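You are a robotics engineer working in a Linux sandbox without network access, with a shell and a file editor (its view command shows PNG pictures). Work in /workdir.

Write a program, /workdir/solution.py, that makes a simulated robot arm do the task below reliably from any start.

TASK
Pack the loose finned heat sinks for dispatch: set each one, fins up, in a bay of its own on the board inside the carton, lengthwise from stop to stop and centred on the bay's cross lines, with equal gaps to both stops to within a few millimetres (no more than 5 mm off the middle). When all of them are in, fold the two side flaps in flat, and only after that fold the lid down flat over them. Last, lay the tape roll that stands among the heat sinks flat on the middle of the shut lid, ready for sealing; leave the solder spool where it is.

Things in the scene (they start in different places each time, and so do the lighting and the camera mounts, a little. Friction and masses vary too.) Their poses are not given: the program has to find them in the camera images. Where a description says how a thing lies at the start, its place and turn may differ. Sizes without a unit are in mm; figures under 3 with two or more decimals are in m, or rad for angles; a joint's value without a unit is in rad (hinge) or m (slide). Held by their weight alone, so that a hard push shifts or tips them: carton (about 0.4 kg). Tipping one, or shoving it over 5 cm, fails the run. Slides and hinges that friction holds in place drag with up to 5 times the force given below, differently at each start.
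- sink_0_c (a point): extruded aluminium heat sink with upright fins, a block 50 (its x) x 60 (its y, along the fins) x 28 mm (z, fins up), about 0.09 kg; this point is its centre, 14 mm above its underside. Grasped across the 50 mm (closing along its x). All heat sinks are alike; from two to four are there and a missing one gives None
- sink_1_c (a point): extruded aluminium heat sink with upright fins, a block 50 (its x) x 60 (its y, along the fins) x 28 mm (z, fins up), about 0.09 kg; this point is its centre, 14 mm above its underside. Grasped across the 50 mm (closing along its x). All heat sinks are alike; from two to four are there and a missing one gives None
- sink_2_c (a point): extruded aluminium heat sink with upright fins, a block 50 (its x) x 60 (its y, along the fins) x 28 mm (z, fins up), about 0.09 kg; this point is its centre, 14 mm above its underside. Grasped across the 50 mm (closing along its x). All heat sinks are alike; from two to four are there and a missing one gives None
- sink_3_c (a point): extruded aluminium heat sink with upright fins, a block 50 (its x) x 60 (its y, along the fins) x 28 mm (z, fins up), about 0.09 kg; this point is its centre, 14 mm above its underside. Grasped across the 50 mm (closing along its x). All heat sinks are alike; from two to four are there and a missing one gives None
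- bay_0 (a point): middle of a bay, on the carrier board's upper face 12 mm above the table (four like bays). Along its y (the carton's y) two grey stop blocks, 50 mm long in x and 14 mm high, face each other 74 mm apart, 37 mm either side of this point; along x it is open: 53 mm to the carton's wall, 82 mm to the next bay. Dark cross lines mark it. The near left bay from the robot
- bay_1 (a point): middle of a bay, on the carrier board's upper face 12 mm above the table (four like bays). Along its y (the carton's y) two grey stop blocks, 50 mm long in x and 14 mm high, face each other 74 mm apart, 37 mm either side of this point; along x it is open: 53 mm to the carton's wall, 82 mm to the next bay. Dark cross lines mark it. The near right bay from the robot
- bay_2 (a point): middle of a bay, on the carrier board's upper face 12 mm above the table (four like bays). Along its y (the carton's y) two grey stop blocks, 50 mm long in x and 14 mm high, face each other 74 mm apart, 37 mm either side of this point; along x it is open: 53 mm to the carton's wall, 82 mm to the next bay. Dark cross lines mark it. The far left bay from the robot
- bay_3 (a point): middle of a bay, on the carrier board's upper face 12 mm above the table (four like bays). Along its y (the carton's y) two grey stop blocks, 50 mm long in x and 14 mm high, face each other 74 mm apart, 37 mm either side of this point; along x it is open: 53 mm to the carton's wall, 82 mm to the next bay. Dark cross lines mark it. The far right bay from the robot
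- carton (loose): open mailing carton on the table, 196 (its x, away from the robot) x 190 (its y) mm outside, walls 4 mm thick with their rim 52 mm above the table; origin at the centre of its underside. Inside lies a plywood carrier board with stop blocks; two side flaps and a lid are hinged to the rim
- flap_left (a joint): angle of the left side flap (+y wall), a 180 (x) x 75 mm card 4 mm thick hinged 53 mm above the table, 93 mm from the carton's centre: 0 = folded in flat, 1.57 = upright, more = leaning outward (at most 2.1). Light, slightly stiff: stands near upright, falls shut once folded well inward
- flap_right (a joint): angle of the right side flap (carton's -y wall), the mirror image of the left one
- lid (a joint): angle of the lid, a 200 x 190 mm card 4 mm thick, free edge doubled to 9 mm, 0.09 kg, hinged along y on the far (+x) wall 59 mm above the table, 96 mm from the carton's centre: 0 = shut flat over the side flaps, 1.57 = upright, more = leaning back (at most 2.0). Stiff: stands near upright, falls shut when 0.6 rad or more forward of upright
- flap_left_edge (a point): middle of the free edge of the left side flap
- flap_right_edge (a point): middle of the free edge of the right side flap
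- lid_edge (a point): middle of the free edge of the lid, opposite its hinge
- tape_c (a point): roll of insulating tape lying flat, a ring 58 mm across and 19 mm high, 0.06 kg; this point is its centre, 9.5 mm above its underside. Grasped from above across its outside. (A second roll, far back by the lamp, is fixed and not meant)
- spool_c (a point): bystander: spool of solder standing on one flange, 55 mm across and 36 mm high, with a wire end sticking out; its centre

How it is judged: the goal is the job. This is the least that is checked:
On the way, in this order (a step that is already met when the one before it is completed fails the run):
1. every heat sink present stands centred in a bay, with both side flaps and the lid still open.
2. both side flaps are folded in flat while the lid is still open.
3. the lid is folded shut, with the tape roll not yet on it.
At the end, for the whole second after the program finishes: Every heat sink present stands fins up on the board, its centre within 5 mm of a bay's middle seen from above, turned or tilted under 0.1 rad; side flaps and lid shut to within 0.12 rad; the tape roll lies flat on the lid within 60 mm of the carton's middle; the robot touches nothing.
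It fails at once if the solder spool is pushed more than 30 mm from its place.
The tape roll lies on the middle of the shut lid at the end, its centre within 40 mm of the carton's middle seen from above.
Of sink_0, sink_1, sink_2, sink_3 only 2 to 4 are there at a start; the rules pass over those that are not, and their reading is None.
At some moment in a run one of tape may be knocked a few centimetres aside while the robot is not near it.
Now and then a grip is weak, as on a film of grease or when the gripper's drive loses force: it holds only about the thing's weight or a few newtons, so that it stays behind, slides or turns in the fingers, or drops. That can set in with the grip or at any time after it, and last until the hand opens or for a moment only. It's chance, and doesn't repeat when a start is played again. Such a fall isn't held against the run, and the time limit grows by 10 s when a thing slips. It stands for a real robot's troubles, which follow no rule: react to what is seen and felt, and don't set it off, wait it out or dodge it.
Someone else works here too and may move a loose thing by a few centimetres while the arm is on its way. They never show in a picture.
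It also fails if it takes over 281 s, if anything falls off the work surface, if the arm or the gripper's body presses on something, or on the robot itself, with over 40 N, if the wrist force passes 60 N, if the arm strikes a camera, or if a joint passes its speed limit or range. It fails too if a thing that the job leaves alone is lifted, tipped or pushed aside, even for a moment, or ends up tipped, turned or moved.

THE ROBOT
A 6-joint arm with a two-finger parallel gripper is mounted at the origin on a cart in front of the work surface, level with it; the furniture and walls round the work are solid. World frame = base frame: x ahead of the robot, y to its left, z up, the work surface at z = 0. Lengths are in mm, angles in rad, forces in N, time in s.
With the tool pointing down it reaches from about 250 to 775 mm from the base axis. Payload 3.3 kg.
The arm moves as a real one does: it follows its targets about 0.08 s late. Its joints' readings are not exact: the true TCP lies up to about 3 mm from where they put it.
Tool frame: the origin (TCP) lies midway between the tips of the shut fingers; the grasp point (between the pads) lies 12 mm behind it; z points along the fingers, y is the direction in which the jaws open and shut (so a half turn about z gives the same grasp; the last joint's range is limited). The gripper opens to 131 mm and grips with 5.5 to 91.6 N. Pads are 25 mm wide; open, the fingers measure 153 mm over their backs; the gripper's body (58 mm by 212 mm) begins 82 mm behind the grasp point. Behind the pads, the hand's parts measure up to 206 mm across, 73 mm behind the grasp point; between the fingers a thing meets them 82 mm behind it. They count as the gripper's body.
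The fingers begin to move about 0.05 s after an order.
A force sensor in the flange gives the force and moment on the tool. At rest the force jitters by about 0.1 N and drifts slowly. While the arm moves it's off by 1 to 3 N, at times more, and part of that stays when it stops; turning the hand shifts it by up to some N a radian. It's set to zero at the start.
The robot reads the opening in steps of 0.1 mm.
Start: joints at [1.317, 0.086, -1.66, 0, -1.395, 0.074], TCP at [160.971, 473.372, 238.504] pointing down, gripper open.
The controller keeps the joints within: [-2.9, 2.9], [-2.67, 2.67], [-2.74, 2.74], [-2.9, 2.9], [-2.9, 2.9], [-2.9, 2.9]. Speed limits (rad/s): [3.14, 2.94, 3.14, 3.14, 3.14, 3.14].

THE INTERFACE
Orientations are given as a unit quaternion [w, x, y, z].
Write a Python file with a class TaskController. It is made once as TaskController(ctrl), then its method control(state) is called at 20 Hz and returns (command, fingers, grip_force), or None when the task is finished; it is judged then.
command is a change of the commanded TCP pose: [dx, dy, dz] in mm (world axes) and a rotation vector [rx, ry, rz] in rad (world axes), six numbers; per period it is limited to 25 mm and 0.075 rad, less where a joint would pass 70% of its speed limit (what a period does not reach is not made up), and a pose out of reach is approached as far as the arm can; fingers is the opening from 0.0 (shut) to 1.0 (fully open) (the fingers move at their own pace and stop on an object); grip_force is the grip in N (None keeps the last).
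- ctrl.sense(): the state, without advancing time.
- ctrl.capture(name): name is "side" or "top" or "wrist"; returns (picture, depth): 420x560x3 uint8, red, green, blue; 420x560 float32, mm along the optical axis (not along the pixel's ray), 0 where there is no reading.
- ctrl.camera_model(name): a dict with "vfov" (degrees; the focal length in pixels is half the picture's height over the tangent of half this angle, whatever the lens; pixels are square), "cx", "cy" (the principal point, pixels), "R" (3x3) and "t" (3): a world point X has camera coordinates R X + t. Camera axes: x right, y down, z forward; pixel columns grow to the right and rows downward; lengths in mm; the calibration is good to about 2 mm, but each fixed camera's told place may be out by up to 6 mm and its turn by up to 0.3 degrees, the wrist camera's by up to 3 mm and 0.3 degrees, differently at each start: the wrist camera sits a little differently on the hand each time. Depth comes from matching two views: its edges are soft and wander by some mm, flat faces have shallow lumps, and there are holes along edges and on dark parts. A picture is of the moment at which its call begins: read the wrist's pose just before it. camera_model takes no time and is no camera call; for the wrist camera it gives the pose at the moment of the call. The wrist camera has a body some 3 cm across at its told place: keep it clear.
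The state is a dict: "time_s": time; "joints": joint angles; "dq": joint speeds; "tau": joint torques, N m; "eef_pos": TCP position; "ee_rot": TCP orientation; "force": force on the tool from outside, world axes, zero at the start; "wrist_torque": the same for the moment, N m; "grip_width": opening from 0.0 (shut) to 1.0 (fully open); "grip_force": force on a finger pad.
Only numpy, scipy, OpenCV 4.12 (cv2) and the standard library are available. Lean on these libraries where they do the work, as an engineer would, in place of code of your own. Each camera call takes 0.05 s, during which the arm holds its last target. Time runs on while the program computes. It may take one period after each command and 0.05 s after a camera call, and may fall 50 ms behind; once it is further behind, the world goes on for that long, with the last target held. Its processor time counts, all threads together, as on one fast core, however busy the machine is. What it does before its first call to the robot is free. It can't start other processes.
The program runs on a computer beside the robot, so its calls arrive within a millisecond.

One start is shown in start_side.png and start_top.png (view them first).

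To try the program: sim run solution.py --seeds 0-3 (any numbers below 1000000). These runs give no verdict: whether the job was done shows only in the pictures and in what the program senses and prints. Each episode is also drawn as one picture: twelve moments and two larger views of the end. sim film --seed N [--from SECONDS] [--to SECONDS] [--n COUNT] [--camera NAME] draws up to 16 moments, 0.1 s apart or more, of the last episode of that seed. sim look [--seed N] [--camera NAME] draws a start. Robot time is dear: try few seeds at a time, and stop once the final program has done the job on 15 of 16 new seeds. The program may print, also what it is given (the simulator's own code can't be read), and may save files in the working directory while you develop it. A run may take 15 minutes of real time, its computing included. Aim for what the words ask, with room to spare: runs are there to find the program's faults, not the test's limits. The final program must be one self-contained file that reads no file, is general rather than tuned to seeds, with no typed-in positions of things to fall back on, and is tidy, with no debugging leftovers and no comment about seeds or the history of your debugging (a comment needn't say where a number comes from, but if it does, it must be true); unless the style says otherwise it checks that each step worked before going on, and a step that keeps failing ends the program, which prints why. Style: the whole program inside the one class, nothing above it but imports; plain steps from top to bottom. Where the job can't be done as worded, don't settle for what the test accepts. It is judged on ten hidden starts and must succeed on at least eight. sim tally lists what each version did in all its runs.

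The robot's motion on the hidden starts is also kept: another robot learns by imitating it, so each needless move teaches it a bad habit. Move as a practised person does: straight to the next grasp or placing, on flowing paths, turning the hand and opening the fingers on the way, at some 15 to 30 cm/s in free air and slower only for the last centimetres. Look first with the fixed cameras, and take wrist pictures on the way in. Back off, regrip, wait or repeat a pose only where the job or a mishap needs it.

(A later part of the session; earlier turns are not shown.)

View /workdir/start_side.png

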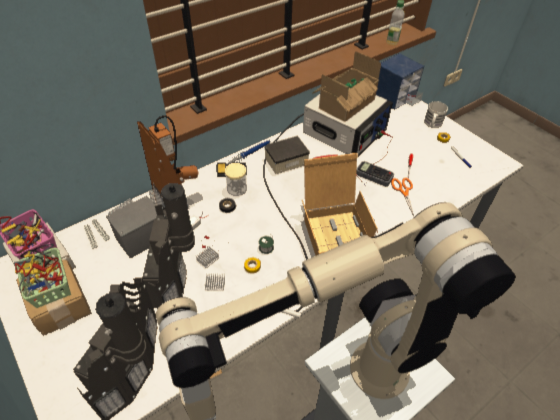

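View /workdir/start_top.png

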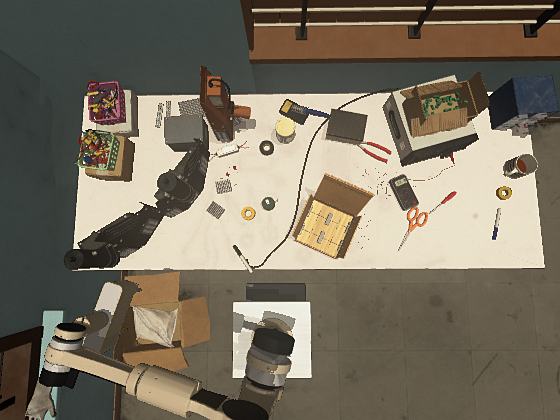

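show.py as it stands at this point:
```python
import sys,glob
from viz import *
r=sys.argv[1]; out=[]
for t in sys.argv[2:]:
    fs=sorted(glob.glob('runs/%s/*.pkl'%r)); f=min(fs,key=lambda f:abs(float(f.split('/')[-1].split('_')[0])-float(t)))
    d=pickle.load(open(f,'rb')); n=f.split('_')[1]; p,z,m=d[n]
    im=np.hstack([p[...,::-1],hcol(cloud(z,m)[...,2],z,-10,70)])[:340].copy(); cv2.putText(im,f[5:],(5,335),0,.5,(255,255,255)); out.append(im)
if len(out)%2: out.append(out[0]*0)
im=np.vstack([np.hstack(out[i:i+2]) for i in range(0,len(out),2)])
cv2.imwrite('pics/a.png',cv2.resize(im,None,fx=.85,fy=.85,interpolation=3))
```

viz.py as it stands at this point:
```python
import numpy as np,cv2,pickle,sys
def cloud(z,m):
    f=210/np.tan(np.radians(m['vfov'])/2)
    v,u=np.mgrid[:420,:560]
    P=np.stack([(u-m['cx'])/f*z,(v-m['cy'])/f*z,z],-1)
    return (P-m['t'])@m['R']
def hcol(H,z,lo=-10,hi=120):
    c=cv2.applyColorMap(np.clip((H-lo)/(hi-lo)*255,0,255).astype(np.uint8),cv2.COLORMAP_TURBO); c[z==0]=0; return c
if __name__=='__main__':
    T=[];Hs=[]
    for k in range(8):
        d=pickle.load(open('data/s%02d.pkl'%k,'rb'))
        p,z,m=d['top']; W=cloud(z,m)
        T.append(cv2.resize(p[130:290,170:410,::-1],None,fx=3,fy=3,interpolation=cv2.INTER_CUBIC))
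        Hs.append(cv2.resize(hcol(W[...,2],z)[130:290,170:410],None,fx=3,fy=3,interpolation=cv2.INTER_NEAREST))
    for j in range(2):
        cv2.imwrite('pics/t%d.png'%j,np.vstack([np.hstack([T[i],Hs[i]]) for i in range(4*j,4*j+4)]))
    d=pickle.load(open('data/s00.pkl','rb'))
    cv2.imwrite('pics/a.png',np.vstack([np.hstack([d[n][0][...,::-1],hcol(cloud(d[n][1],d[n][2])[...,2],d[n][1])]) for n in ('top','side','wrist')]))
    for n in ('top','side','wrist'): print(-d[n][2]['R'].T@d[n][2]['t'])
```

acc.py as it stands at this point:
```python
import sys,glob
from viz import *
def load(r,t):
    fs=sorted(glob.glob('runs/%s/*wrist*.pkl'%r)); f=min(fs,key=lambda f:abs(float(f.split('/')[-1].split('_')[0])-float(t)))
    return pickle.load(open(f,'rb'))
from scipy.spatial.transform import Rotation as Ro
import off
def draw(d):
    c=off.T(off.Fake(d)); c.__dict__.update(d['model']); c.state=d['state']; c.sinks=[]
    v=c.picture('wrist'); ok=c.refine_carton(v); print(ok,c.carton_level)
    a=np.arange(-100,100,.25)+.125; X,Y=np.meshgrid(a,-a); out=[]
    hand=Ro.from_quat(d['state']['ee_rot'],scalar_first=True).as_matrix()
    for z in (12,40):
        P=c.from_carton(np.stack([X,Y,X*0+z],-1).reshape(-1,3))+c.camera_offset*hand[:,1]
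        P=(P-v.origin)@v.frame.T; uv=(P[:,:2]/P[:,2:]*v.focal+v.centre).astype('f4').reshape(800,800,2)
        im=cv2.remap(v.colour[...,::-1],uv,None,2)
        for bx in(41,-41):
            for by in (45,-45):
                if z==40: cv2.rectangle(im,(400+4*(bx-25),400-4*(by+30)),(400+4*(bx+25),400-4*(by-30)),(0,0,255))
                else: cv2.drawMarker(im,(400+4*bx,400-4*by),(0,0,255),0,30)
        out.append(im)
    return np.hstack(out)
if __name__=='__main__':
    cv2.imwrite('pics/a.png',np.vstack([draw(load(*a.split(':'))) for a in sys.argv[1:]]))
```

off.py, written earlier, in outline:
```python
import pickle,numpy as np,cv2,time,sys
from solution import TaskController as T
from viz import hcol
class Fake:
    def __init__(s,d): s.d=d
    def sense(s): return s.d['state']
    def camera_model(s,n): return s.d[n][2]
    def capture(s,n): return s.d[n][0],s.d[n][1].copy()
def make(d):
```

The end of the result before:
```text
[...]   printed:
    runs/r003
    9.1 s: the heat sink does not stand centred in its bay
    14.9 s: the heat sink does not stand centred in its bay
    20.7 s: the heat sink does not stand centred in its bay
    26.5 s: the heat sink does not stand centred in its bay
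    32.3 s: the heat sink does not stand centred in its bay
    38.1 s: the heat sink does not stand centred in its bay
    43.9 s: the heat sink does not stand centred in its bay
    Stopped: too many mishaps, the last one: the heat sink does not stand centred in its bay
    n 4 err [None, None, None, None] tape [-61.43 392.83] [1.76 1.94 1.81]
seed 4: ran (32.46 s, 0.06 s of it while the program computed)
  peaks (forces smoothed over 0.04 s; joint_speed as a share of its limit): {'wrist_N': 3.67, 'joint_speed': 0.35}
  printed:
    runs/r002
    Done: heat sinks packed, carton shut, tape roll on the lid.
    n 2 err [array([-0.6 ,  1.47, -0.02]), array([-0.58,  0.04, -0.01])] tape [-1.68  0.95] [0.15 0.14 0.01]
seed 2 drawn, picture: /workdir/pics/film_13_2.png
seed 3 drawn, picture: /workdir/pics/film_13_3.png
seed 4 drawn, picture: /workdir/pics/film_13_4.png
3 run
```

```bash
cd /workdir; cat runs/r001/log.txt; tail -3 runs/r001/traj.txt; head -60 runs/r003/log.txt; cat runs/r002/log.txt; python3 show.py r003 2 3 4 5 7 8 9 10; sim film --seed 2 --from 27 --to 28.2 --n 4
```

View /workdir/pics/film_13_2.png

View /workdir/pics/a.png

```text
0.00 cards [2.1  1.88 1.77]
0.00 survey [ 443.65 -327.77   -0.41] {'left flap': 2.1, 'right flap': np.float64(1.8821386399983584), 'lid': np.float64(1.768675262832998)} [(array([380., 365.,   0.]), np.float64(2.62)), (array([492., 101.,   0.]), np.float64(0.87)), (array([556., -23.,   0.]), np.float64(2.79)), (array([564., 221.,   0.]), np.float64(0.35))] [647.91 163.05   0.  ] 1.964323
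0.00 route [array([226.39, 385.06, 238.08,   0.54,   0.  ,   0.  ]), array([380.  , 365.  , 127.  ,  -0.52,   0.  ,   0.  ])] 0.008
0.64 look [172.61 457.99 239.41] [('h', array([367.84, 342.27,  -0.63]), 1.01, None, '')]
0.64 route [array([367.84, 342.27, 126.37,   1.01,   0.  ,   0.  ])] 0.008
1.74 look [361.89 347.18 128.53] [('h', array([365.77, 347.63,  -0.27]), 1.04, None, '')]
2.09 look [369.   345.01  74.88] [('h', array([365.52, 347.87,  -0.17]), 1.03, None, '')]
2.99 close [365.52 347.87  11.83   1.03   0.     0.  ]
3.24 closed 49.82753468516543
3.59 picked namespace(pose=array([365.52, 347.87,  11.83,   1.03,   0.  ,   0.  ]), width=50.0, room=np.float32(51.28009), direct=True, cost=np.float64(3.1364802120668034))
3.59 route [array([ 474.96, -203.5 ,  175.  ,   -1.53,    0.29,    0.  ]), array([ 494.27, -300.8 ,  175.  ,   -1.98,    0.34,    0.  ])] 0.008
6.09 cards [1.81 1.88 1.82]
6.09 carton True [ 430.88 -322.22] -0.441 -0.9
6.09 hold namespace(centre=array([ 2.07,  0.  , -2.02]), pitch=np.float64(0.00020957804309689962))
6.64 cards [1.81 1.88 1.82]
6.64 carton True [ 432.24 -322.01] -0.437 -0.5
6.64 hold namespace(centre=array([ 2.24,  0.  , -2.04]), pitch=np.float64(0.009193823933351582))
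7.69 release [ 484.84 -294.47   31.9    -2.01    0.32   -0.01] [-0.09  0.79  0.78] [-2.28  0.85 -1.41]
8.49 cards [1.81 1.88 1.82]
8.49 carton True [ 432.21 -322.49] -0.437 -0.5
8.49 look [ 484.06 -294.44   99.2 ] [('h', array([ 486.8 , -296.31,   11.32]), 1.13, (41.0, 45.0), array([38.38, 46.82]))]
8.49 route [array([ 485.91, -235.15,  165.  ,   -2.05,    0.27,   -0.01]), array([492.  , 101.  , 127.  ,  -2.27,   0.  ,   0.  ])] 0.004
10.24 look [492.63  89.21 124.  ] [('h', array([548.9 , -27.72,  -0.26]), 2.72, None, ''), ('h', array([509.47,  93.63,  -0.26]), 2.32, None, '')]
10.24 route [array([498.99,  98.05,  82.  ,  -1.69,   0.  ,   0.  ]), array([509.47,  93.63,  66.74,  -0.83,   0.  ,   0.  ])] 0.012
11.64 look [506.37  94.3   63.15] [('t', array([639.69, 158.86,  -0.19]), 0.0, None, ''), ('h', array([504.  ,  91.95,  -0.19]), 2.31, None, '')]
12.59 close [504.    91.95  11.81  -0.83   0.     0.  ]
12.84 closed 49.82753468516543
13.19 picked namespace(pose=array([504.  ,  91.95,  11.81,  -0.83,   0.  ,   0.  ]), width=50.0, room=np.float32(48.901512), direct=True, cost=np.float64(1.2976935736000565))
13.19 route [array([480.7 , -96.22, 175.  ,  -1.3 ,   0.13,   0.  ]), array([ 445.74, -378.48,  175.  ,   -2.01,    0.32,    0.  ])] 0.009
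15.09 cards [1.81 1.85 1.82]
15.09 carton True [ 432.54 -322.72] -0.439 -0.4
15.09 hold namespace(centre=array([ 1.38,  0.  , -0.74]), pitch=np.float64(0.016896296546480886))
15.64 cards [1.81 1.86 1.82]
15.64 carton True [ 433.69 -322.75] -0.440 0.2
15.64 hold namespace(centre=array([ 1.54,  0.  , -0.79]), pitch=np.float64(0.010948984675175095))
16.64 release [ 447.37 -377.22   33.78   -2.01    0.32   -0.01] [ 0.03  1.38 -0.17] [-2.14  1.02 -1.48]
17.39 cards [1.81 1.87 1.82]
17.39 carton True [ 433.72 -322.5 ] -0.438 0.2
17.39 look [ 446.99 -377.31   91.96] [('h', array([ 449.93, -377.88,   11.14]), 1.15, (41.0, -45.0), array([ 38.16, -43.28]))]
17.39 route [array([ 513.36, -150.05,  165.  ,   -0.98,    0.11,   -0.  ]), array([548.9 , -27.72, 126.74,  -0.42,   0.  ,   0.  ])] 0.008
19.09 look [545.8  -38.4  125.75] [('h', array([650.56,  66.79,   9.26]), 1.47, None, ''), ('t', array([641.11, 160.57,  -0.15]), 0.0, None, ''), ('h', array([543.68, -26.54,  -0.15]), 2.69, None, '')]
19.49 look [547.64 -30.74  68.82] [('h', array([650.37,  66.77,   9.35]), 1.49, None, ''), ('h', array([543.5 , -26.87,  -0.13]), 2.69, None, '')]
20.39 close [543.5  -26.87  11.87  -0.45   0.     0.  ]
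20.64 closed 49.953361792956244
20.99 picked namespace(pose=array([543.5 , -26.87,  11.87,  -0.45,   0.  ,   0.  ]), width=50.0, room=np.float32(48.642677), direct=True, cost=np.float64(1.6693126886159704))
20.99 route [array([ 460.41, -181.24,  175.  ,   -1.46,    0.  ,    0.  ]), array([ 415.66, -264.36,  175.  ,   -2.01,    0.  ,    0.  ])] 0.008
22.24 cards [1.82 1.87 1.83]
22.24 carton True [ 429.71 -322.9 ] -0.442 -0.5
22.24 hold namespace(centre=array([ 2.48,  0.  , -1.7 ]), pitch=np.float64(0.002903741063749671))
22.79 cards [1.82 1.87 1.82]
22.79 carton True [ 431.9  -322.98] -0.438 -0.4
22.79 hold namespace(centre=array([ 2.35,  0.  , -1.75]), pitch=np.float64(0.005224988886850326))
23.84 release [ 414.82 -262.73   25.03   -2.01    0.     -0.01] [-0.02  0.88  0.69] [-2.1   0.63 -0.7 ]
24.64 cards [1.82 1.87 1.82]
24.64 carton True [ 431.76 -323.47] -0.438 -0.4
24.64 look [ 413.9  -263.04   95.12] [('h', array([ 413.73, -263.1 ,   11.72]), 1.13, (-41.0, 45.0), array([-41.96,  47.01]))]
24.64 route [array([542.53, 213.19, 124.71,   0.35,   0.  ,  -0.2 ])] 0.008
26.39 look [514.56 106.19 135.43] [('t', array([638.73, 157.82,  -1.04]), 0.0, None, ''), ('h', array([557.84, 210.46,  -1.04]), 1.8, None, '')]
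26.39 route [array([631.89, 124.92, 167.97,   0.16,   0.  ,  -0.18]), array([557.84, 210.46, 125.96,  -1.34,   0.  ,   0.  ])] 0.044
28.042 577.966 188.48 139.65 565.977 201.065 130.343 -1.173 0.0 -0.02 -0.201 -1.359 -1.093 -2.139 -2.002 -0.337 67.947 0.0 0.401 0.4 -1.504 -0.046 -1.22 1.437 0.872 -0.489 0.022 0.006
28.092 575.888 192.583 138.803 563.137 204.346 127.672 -1.23 0.0 -0.013 -0.201 -1.359 -1.093 -2.055 -0.242 0.26 67.947 0.0 0.404 0.4 -1.504 -0.038 -1.22 1.503 0.856 -0.517 0.019 0.004
28.142 573.615 196.4 137.933 560.833 207.007 123.804 -1.276 0.0 -0.007 -0.201 -1.359 -1.093 -2.728 -0.909 -0.436 67.947 0.0 0.407 0.4 -1.506 -0.03 -1.22 1.566 0.839 -0.544 0.016 0.001
0.00 cards [2.1  1.85 1.79]
0.00 survey [ 405.84 -266.73   -0.27] {'left flap': 2.1, 'right flap': np.float64(1.85451941754682), 'lid': np.float64(1.7925617856270049)} [(array([440.,  25.,   0.]), np.float64(1.05)), (array([452., 265.,   0.]), np.float64(2.44)), (array([568., 125.,   0.]), np.float64(1.57)), (array([576.,   5.,   0.]), np.float64(2.79))] [457.06 135.3    0.  ] 1.5283928
0.00 route [array([440.  ,  25.  , 127.  ,   1.05,   0.  ,   0.  ])] 0.008
2.53 look [434.66  32.03 124.44] [('t', array([454.46, 138.18,   0.3 ]), 0.0, None, ''), ('h', array([572.35,  -3.58,   0.3 ]), 1.23, None, ''), ('h', array([423.15,  47.11,   0.3 ]), 1.02, None, '')]
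2.53 route [array([423.15,  47.11,  67.3 ,   1.02,   0.  ,   0.  ])] 0.006
2.93 look [429.84  39.1   69.36] [('t', array([454.57, 137.76,   0.6 ]), 0.0, None, ''), ('h', array([423.15,  46.93,   0.6 ]), 1.01, None, '')]
3.83 close [423.15  46.93  12.6    1.01   0.     0.  ]
4.08 closed 49.82753468516543
4.43 picked namespace(pose=array([423.15,  46.93,  12.6 ,   1.01,   0.  ,   0.  ]), width=50.0, room=np.float32(52.294823), direct=True, cost=np.float64(2.9806054046594483))
4.43 route [array([434.89, -65.02, 175.  ,  -0.13,   0.13,   0.  ]), array([ 452.5 , -232.96,  175.  ,   -1.84,    0.32,    0.  ])] 0.008
6.73 cards [2.1  1.94 1.81]
6.73 carton True [ 401.92 -255.38] -0.288 -0.7
6.73 hold namespace(centre=array([ 1.18,  0.  , -1.84]), pitch=np.float64(0.007402472073508054))
7.28 cards [2.1  1.94 1.81]
7.28 carton True [ 402.05 -255.9 ] -0.288 -0.6
7.28 hold namespace(centre=array([ 1.1 ,  0.  , -1.84]), pitch=np.float64(0.007074008179001706))
8.33 release [ 449.57 -221.91   31.99   -1.86    0.32   -0.01] [-0.66  1.16 -0.05] [-0.99 -1.71 -1.29]
9.13 cards [2.1  1.94 1.81]
9.13 carton True [ 401.71 -256.33] -0.288 -0.5
9.13 look [ 450.05 -221.86  100.19] [('h', array([ 451.79, -221.76,   11.47]), 1.28, None, array([38.18, 47.38]))]
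9.13 MISHAP the heat sink does not stand centred in its bay
9.63 cards [1.76 1.94 1.81]
9.63 carton True [ 402.09 -255.7 ] -0.288 -0.8
9.63 look [ 451.1  -223.13  166.81] [('h', array([ 451.73, -220.91,   11.17]), 1.29, None, array([37.72, 47.45]))]
9.63 route [array([ 412.78, -209.78,  134.39,   -1.85,    0.36,    0.  ])] 0.004
10.13 cards [1.76 1.94 1.81]
10.13 carton True [ 401.99 -256.24] -0.288 -0.7
10.13 look [ 417.79 -212.76  132.7 ] [('h', array([ 452.7 , -222.16,   11.22]), 1.28, (41.0, 45.0), array([38.94, 47.08]))]
10.53 cards [1.76 1.94 1.81]
10.53 carton True [ 401.62 -256.7 ] -0.288 -0.4
10.53 look [ 430.99 -219.45   79.31] [('h', array([ 452.55, -222.82,   11.48]), 1.28, (41.0, 45.0), array([39.2 , 46.96]))]
11.43 close [ 452.55 -222.82   27.08   -1.86    0.36    0.  ]
11.68 closed 52.59573105656351
12.48 picked namespace(pose=array([ 452.55, -222.82,   27.08,   -1.86,    0.36,    0.  ]), width=50.0, room=np.float32(9.260567), direct=True, cost=np.float64(-16.721712127663675))
12.48 route [array([ 448.89, -223.78,  175.  ,   -1.86,    0.32,    0.  ])] 0.005
12.58 cards [1.76 1.94 1.81]
12.58 carton True [ 401.95 -255.92] -0.288 -0.7
12.58 hold namespace(centre=array([ 0.35,  0.  , -2.43]), pitch=np.float64(-0.00035338673878317897))
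13.13 cards [1.76 1.94 1.81]
13.13 carton True [ 401.97 -255.98] -0.288 -0.6
13.13 hold namespace(centre=array([ 0.15,  0.  , -2.37]), pitch=np.float64(0.003191542634642144))
14.18 release [ 449.39 -222.96   31.49   -1.86    0.32   -0.  ] [-0.47  0.73 -0.07] [-1.67 -1.36 -1.02]
14.93 cards [1.76 1.94 1.81]
14.93 carton True [ 401.72 -256.3 ] -0.288 -0.5
14.93 look [ 449.96 -221.72   99.36] [('h', array([ 449.16, -221.25,   11.5 ]), 1.28, None, array([35.52, 47.1 ]))]
14.93 MISHAP the heat sink does not stand centred in its bay
15.43 cards [1.77 1.94 1.81]
15.43 carton True [ 402.11 -255.71] -0.288 -0.8
15.43 look [ 450.72 -223.76  166.16] [('h', array([ 449.16, -220.59,   11.21]), 1.28, None, array([35.15, 47.03]))]
15.43 route [array([ 410.35, -208.97,  134.44,   -1.86,    0.36,    0.  ])] 0.004
15.93 cards [1.76 1.94 1.81]
15.93 carton True [ 401.98 -256.29] -0.288 -0.8
15.93 look [ 415.56 -212.51  132.75] [('h', array([ 450.32, -221.55,   11.19]), 1.25, None, array([36.48, 47.04]))]
16.33 cards [1.76 1.94 1.81]
16.33 carton True [ 401.63 -256.74] -0.289 -0.4
16.33 look [ 428.98 -218.33   79.53] [('h', array([ 450.33, -222.28,   11.47]), 1.28, None, array([36.88, 46.89]))]
17.23 close [ 450.33 -222.28   27.07   -1.86    0.36    0.  ]
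17.48 closed 52.84738527214515
18.28 picked namespace(pose=array([ 450.33, -222.28,   27.07,   -1.86,    0.36,    0.  ]), width=50.0, room=np.float32(11.449303), direct=True, cost=np.float64(-17.328232544854238))
18.28 route [array([ 448.9 , -223.84,  175.  ,   -1.86,    0.32,    0.  ])] 0.004
0.00 cards [1.93 1.85 1.84]
0.00 survey [ 479.53 -249.48   -0.42] {'left flap': np.float64(1.9302765146612775), 'right flap': np.float64(1.8535154215470022), 'lid': np.float64(1.837282137718593)} [(array([484.,  53.,   0.]), np.float64(2.44)), (array([608.,   5.,   0.]), np.float64(1.05))] [399.57 302.34   0.  ] 1.4163723
0.00 route [array([484. ,  53. , 127. ,  -0.7,   0. ,   0. ])] 0.008
1.71 look [356.01 221.61 175.71] [('h', array([485.4 ,  45.97,  -1.94]), 2.47, None, ''), ('t', array([401.94, 299.97,  -1.94]), 0.0, None, '')]
1.71 route [array([485.4 ,  45.97, 125.06,  -0.67,   0.  ,   0.  ])] 0.008
2.61 look [479.77  52.83 122.6 ] [('h', array([485.41,  50.89,  -1.62]), 2.42, None, '')]
2.96 look [487.71  47.41  73.46] [('h', array([485.95,  50.86,  -1.73]), 2.44, None, '')]
3.86 close [485.95  50.86  10.27  -0.71   0.     0.  ]
4.11 closed 49.82753468516543
4.46 picked namespace(pose=array([485.95,  50.86,  10.27,  -0.71,   0.  ,   0.  ]), width=50.0, room=np.float32(41.820023), direct=True, cost=np.float64(1.4253631028121319))
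4.46 route [array([ 419.77, -101.56,  175.  ,   -1.54,    0.  ,    0.  ]), array([ 460.64, -191.61,  175.  ,   -1.99,    0.  ,    0.  ])] 0.006
5.61 cards [1.82 1.85 1.87]
5.61 carton True [ 479.58 -247.19] -0.436 -2.2
5.61 hold namespace(centre=array([ 2.49,  0.  , -1.74]), pitch=np.float64(0.02707590792980894))
6.16 cards [1.82 1.85 1.87]
6.16 carton True [ 480.07 -247.48] -0.437 -1.8
6.16 hold namespace(centre=array([ 2.17,  0.  , -1.7 ]), pitch=np.float64(0.025640573696297263))
7.26 release [ 462.86 -187.43   23.65   -2.01    0.     -0.03] [-0.31  0.4   0.63] [ 4.55  2.71 -0.76]
8.06 cards [1.82 1.85 1.87]
8.06 carton True [ 479.81 -247.83] -0.437 -1.9
8.06 look [ 462.04 -187.88   94.4 ] [('h', array([ 461.78, -188.12,   10.14]), 1.16, (-41.0, 45.0), array([-41.6 ,  46.47]))]
8.06 route [array([608.  ,   5.  , 127.  ,  -2.09,   0.  ,   0.  ])] 0.008
9.26 look [603.03  -3.63 124.67] [('h', array([611.29,   4.53,  -1.4 ]), 1.02, None, '')]
9.66 look [610.77   3.73  68.1 ] [('h', array([611.35,   4.21,  -1.5 ]), 1.04, None, '')]
10.56 close [611.35   4.21  10.5   -2.1    0.     0.  ]
10.81 closed 49.82753468516543
11.16 picked namespace(pose=array([611.35,   4.21,  10.5 ,  -2.1 ,   0.  ,   0.  ]), width=50.0, room=np.float32(71.82626), direct=True, cost=np.float64(0.233354830169486))
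11.16 route [array([ 536.26, -105.97,  175.  ,   -2.06,    0.  ,    0.  ]), array([ 423.61, -271.25,  175.  ,   -2.01,    0.  ,    0.  ])] 0.010
12.61 cards [1.82 1.9  1.87]
12.61 carton True [ 480.55 -247.22] -0.436 -1.5
12.61 hold namespace(centre=array([ 1.17,  0.  , -2.19]), pitch=np.float64(0.01358723912595051))
13.16 cards [1.82 1.89 1.87]
13.16 carton True [ 480.5  -248.12] -0.432 -1.4
13.16 hold namespace(centre=array([ 1.16,  0.  , -2.18]), pitch=np.float64(0.011574430166888975))
14.26 release [ 424.9  -270.79   23.62   -2.      0.     -0.01] [-0.64 -0.27  0.92] [ 4.32  2.89 -0.82]
15.06 cards [1.82 1.9  1.87]
15.06 carton True [ 480.43 -248.06] -0.432 -1.4
15.06 look [ 423.32 -271.31   94.12] [('h', array([ 423.85, -271.49,   10.01]), 1.15, (-41.0, -45.0), array([-41.58, -44.96]))]
19.11 cards [-0.   -0.02  1.86]
22.11 cards [0.99 1.11 0.58]
22.56 cards [0.15 0.14 0.01]
22.56 route [array([397.28,  10.88, 168.61,  -1.61,   0.  ,   0.  ]), array([399.59, 302.43, 121.  ,  -1.61,   0.  ,   0.  ])] 0.012
24.76 look [399.9  292.91 117.55] [('t', array([401.59, 299.75,  -1.9 ]), 0.0, None, '')]
25.16 look [401.76 302.48  62.71] [('t', array([402.71, 299.21,  -1.85]), 0.0, None, '')]
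26.06 close [402.71 299.21   4.15  -1.61   0.     0.  ]
26.31 closed 54.734791889007475
26.66 picked namespace(pose=array([402.71, 299.21,   4.15,  -1.61,   0.  ,   0.  ]), width=58.0, room=np.float32(16.494164), direct=True, cost=np.float64(0.10657450851133593))
26.66 route [array([403.72, -63.55, 112.61,  -1.61,   0.  ,   0.  ]), array([ 480.43, -248.06,  112.61,   -1.61,    0.  ,    0.  ])] 0.016
29.66 release [ 480.43 -248.06   67.61   -1.61    0.      0.  ] [-1.09 -0.25  0.78] [ 3.61  3.1  -0.98]
30.71 look [ 481.37 -248.94  148.45] [('t', array([ 479.3 , -246.49,   60.31]), 0.0, None, array([-1.68,  0.95]))]
picture: /workdir/pics/part_0_2.png
```

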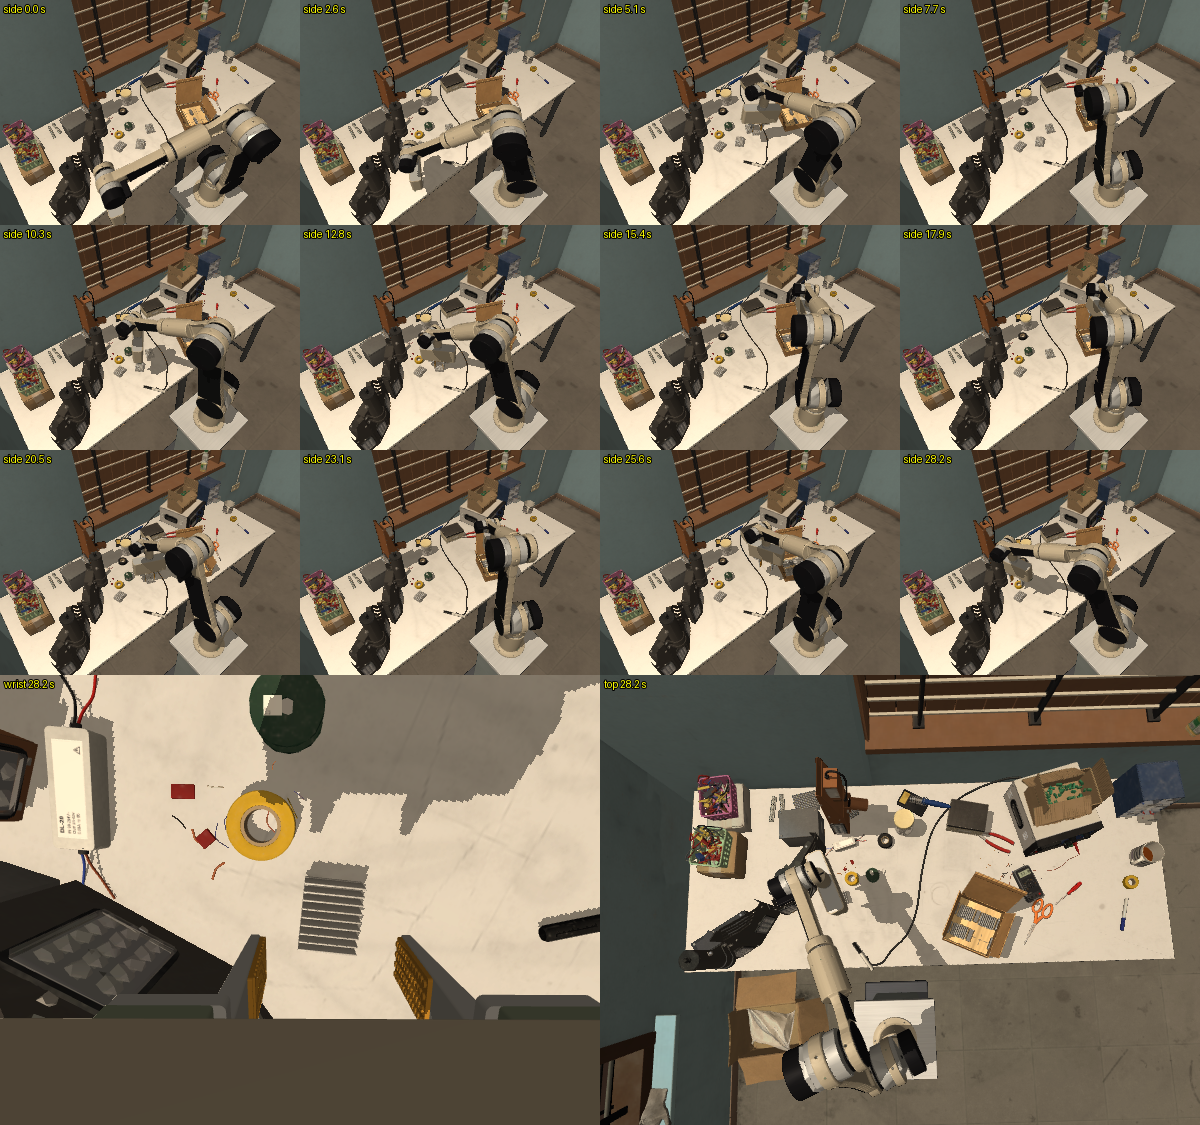

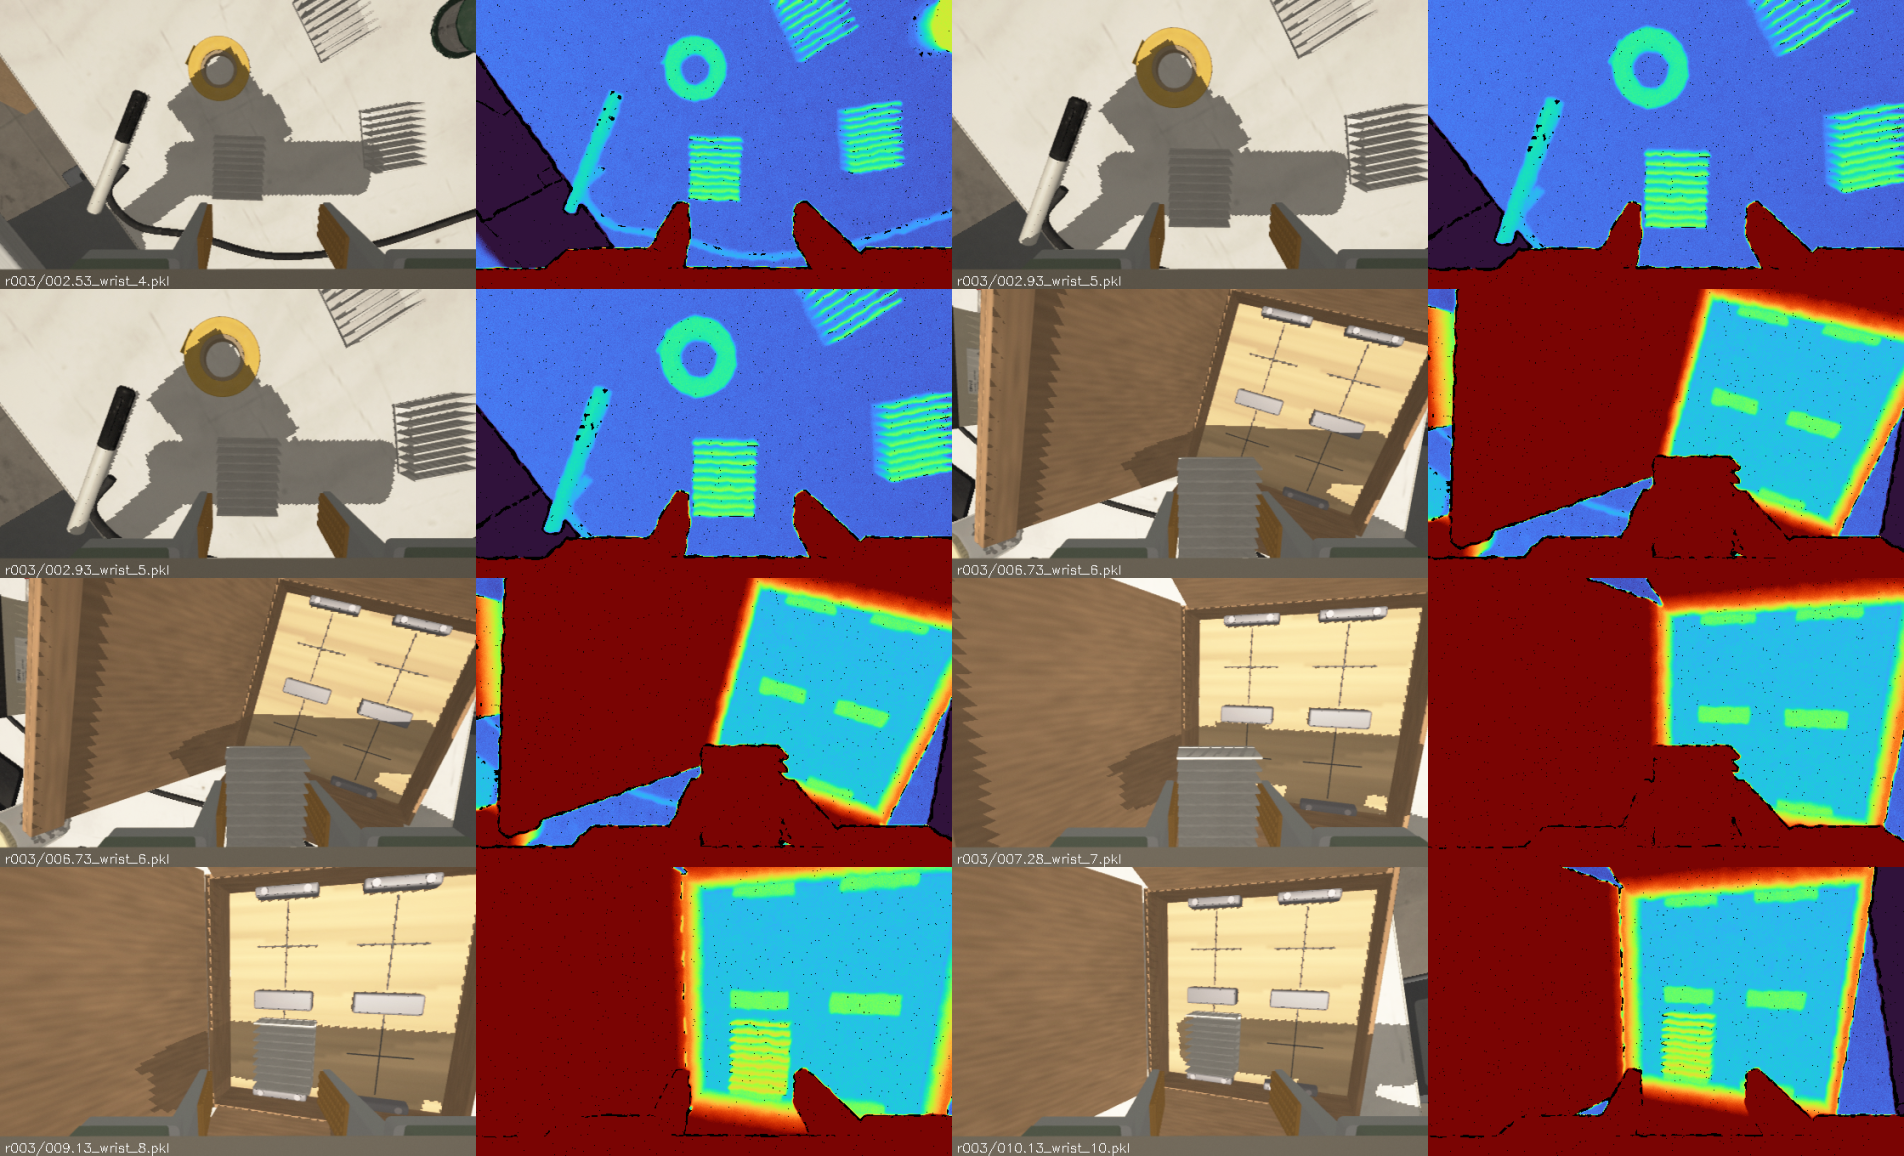

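```bash
cd /workdir; cat > v6.py <<'E'
from viz import *
import glob
im=np.full((1000,1800,3),255,np.uint8)
D=[pickle.load(open(f,'rb')) for f in sorted(glob.glob('data/*.pkl'))+['ex/e%02d.pkl'%k for k in range(2,9)]]
for d in D:
    st=d['state'];q=st['joints'][0];c,s=np.cos(q),np.sin(q)
    for n,col in(('top',(255,0,0)),('side',(0,0,255))):
        if n not in d: continue
        z=d[n][1]; g=cv2.morphologyEx(z,cv2.MORPH_GRADIENT,np.ones((3,3)))
        P=cloud(z,d[n][2])[(z>0)&(g<25)]-st['eef_pos']; P=np.c_[c*P[:,0]+s*P[:,1],-s*P[:,0]+c*P[:,1],P[:,2]]
        P=P[(P[:,0]>-250)&(P[:,0]<120)&(abs(P[:,1])<130)&(P[:,2]>150)&(P[:,2]<520)]
        for p in P[::2]:
            cv2.circle(im,(int(550+2*p[0]),int(1200-2*p[2])),0,col)
            if p[0]>-70: cv2.circle(im,(int(1100-2*p[1]),int(1200-2*p[2])),0,col)
            if p[2]>270: cv2.circle(im,(int(1550-2*p[1]),int(300-2*p[0])),0,col)
for v in range(0,1800,100): cv2.line(im,(v+50*(v<800 or v>1300),0),(v+50*(v<800 or v>1300),1000),(180,180,180)); cv2.line(im,(0,v),(1800,v),(180,180,180))
cv2.imwrite('pics/b.png',im)
d=D[1];P=cloud(d['top'][1],d['top'][2]).reshape(-1,3);print(np.percentile(P[np.hypot(P[:,0]-560,P[:,1]-295)<45][:,2],[50,90,98]),np.percentile(P[np.hypot(P[:,0]-330,P[:,1]-550)<45][:,2],[50,90,98]))
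E
python3 v6.py; python3 acc.py r001:24.64 r003:9.63
cat > v7.py <<'E'
import off,glob,pickle,numpy as np,cv2
from off import *
np.set_printoptions(precision=2)
for f in sorted(glob.glob('data/*.pkl')):
    d=pickle.load(open(f,'rb'));c=T(Fake(d)); c.state=d['state'];c.start();c.survey();v=c.top_view()
    g=np.log(cv2.cvtColor(v.colour,cv2.COLOR_RGB2GRAY)+1.);g=g-cv2.blur(g,(3,3))
    r,u=np.mgrid[:420,:560];ray=np.dstack([(u-v.centre[0])/v.focal,(r-v.centre[1])/v.focal,u*0+1])@v.frame
    P=v.origin+ray*((22-v.origin[2])/ray[...,2:])
    for s in c.sinks:
        m=np.hypot(*(P[...,:2]-s.position[:2]).transpose(2,0,1))<26
        y=np.arange(72)*np.pi/72
        pw=abs(np.exp(2j*np.pi/7.3*(c.direction(y).T@P[m][:,:2].T))@g[m])/np.sqrt(m.sum()*np.sum(g[m]**2))
        pk=[i for i in np.argsort(-pw) if pw[i]>=max(pw[i-1],pw[(i+1)%72])][:3]
        print(f,s.position,'%.2f'%s.yaw,y[pk],pw[pk])
E
python3 v7.py
```

View /workdir/pics/b.png

View /workdir/pics/a.png

```text
[315.58409097 453.67246471 458.3708002 ] [301.89464418 464.69576434 472.97119926]
True -0.43150425
True -0.7965851
data/s00.pkl [444.  37.   0.] 0.70 [0.61 2.62 1.96] [0.43 0.19 0.14]
data/s00.pkl [568. 121.   0.] 1.05 [1.09 2.09 0.  ] [0.47 0.45 0.19]
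data/s01.pkl [380. 365.   0.] 2.62 [1.05 2.09 0.79] [0.6  0.58 0.14]
data/s01.pkl [496. 101.   0.] 2.27 [2.36 0.57 2.57] [0.5  0.14 0.13]
data/s01.pkl [544. -23.   0.] 1.22 [2.75 1.35 0.48] [0.39 0.28 0.14]
data/s01.pkl [564. 221.   0.] 0.35 [1.83 2.57 0.57] [0.59 0.19 0.18]
data/s02.pkl [440.  25.   0.] 1.05 [2.09 1.05 0.  ] [0.51 0.48 0.18]
data/s02.pkl [448. 265.   0.] 2.27 [2.31 1.22 1.4 ] [0.45 0.16 0.15]
data/s02.pkl [568. 125.   0.] 1.57 [1.61 1.88 1.22] [0.64 0.09 0.07]
data/s02.pkl [576.   9.   0.] 2.79 [1.22 2.88 1.48] [0.54 0.16 0.14]
data/s03.pkl [448. 281.   0.] 1.57 [1.48 1.75 2.27] [0.61 0.1  0.1 ]
data/s03.pkl [564.  21.   0.] 1.05 [2.97 1.18 1.75] [0.31 0.28 0.18]
data/s03.pkl [692.  49.   0.] 2.97 [1.48 1.79 0.22] [0.27 0.24 0.17]
data/s04.pkl [468.  77.   0.] 0.87 [0.92 2.01 0.31] [0.48 0.19 0.13]
data/s04.pkl [596. -11.   0.] 0.00 [1.53 1.88 1.31] [0.51 0.12 0.12]
data/s04.pkl [604. 105.   0.] 2.09 [2.23 1.   1.57] [0.4  0.36 0.21]
data/s05.pkl [484.  53.   0.] 2.44 [2.44 1.22 1.92] [0.42 0.16 0.15]
data/s05.pkl [604.   5.   0.] 1.05 [2.05 1.05 0.  ] [0.58 0.58 0.17]
data/s06.pkl [396. 237.   0.] 1.05 [2.09 1.09 1.75] [0.61 0.59 0.16]
data/s06.pkl [544. -15.   0.] 1.40 [1.44 1.79 1.18] [0.52 0.19 0.14]
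data/s07.pkl [424. 261.   0.] 2.79 [1.22 2.01 1.75] [0.6  0.42 0.13]
data/s07.pkl [568.   1.   0.] 1.57 [1.66 1.88 1.44] [0.35 0.26 0.21]
data/s07.pkl [588. 133.   0.] 2.09 [1.05 1.83 2.05] [0.3  0.26 0.26]
data/s07.pkl [684.  33.   0.] 2.44 [2.36 0.22 2.57] [0.57 0.12 0.1 ]
```

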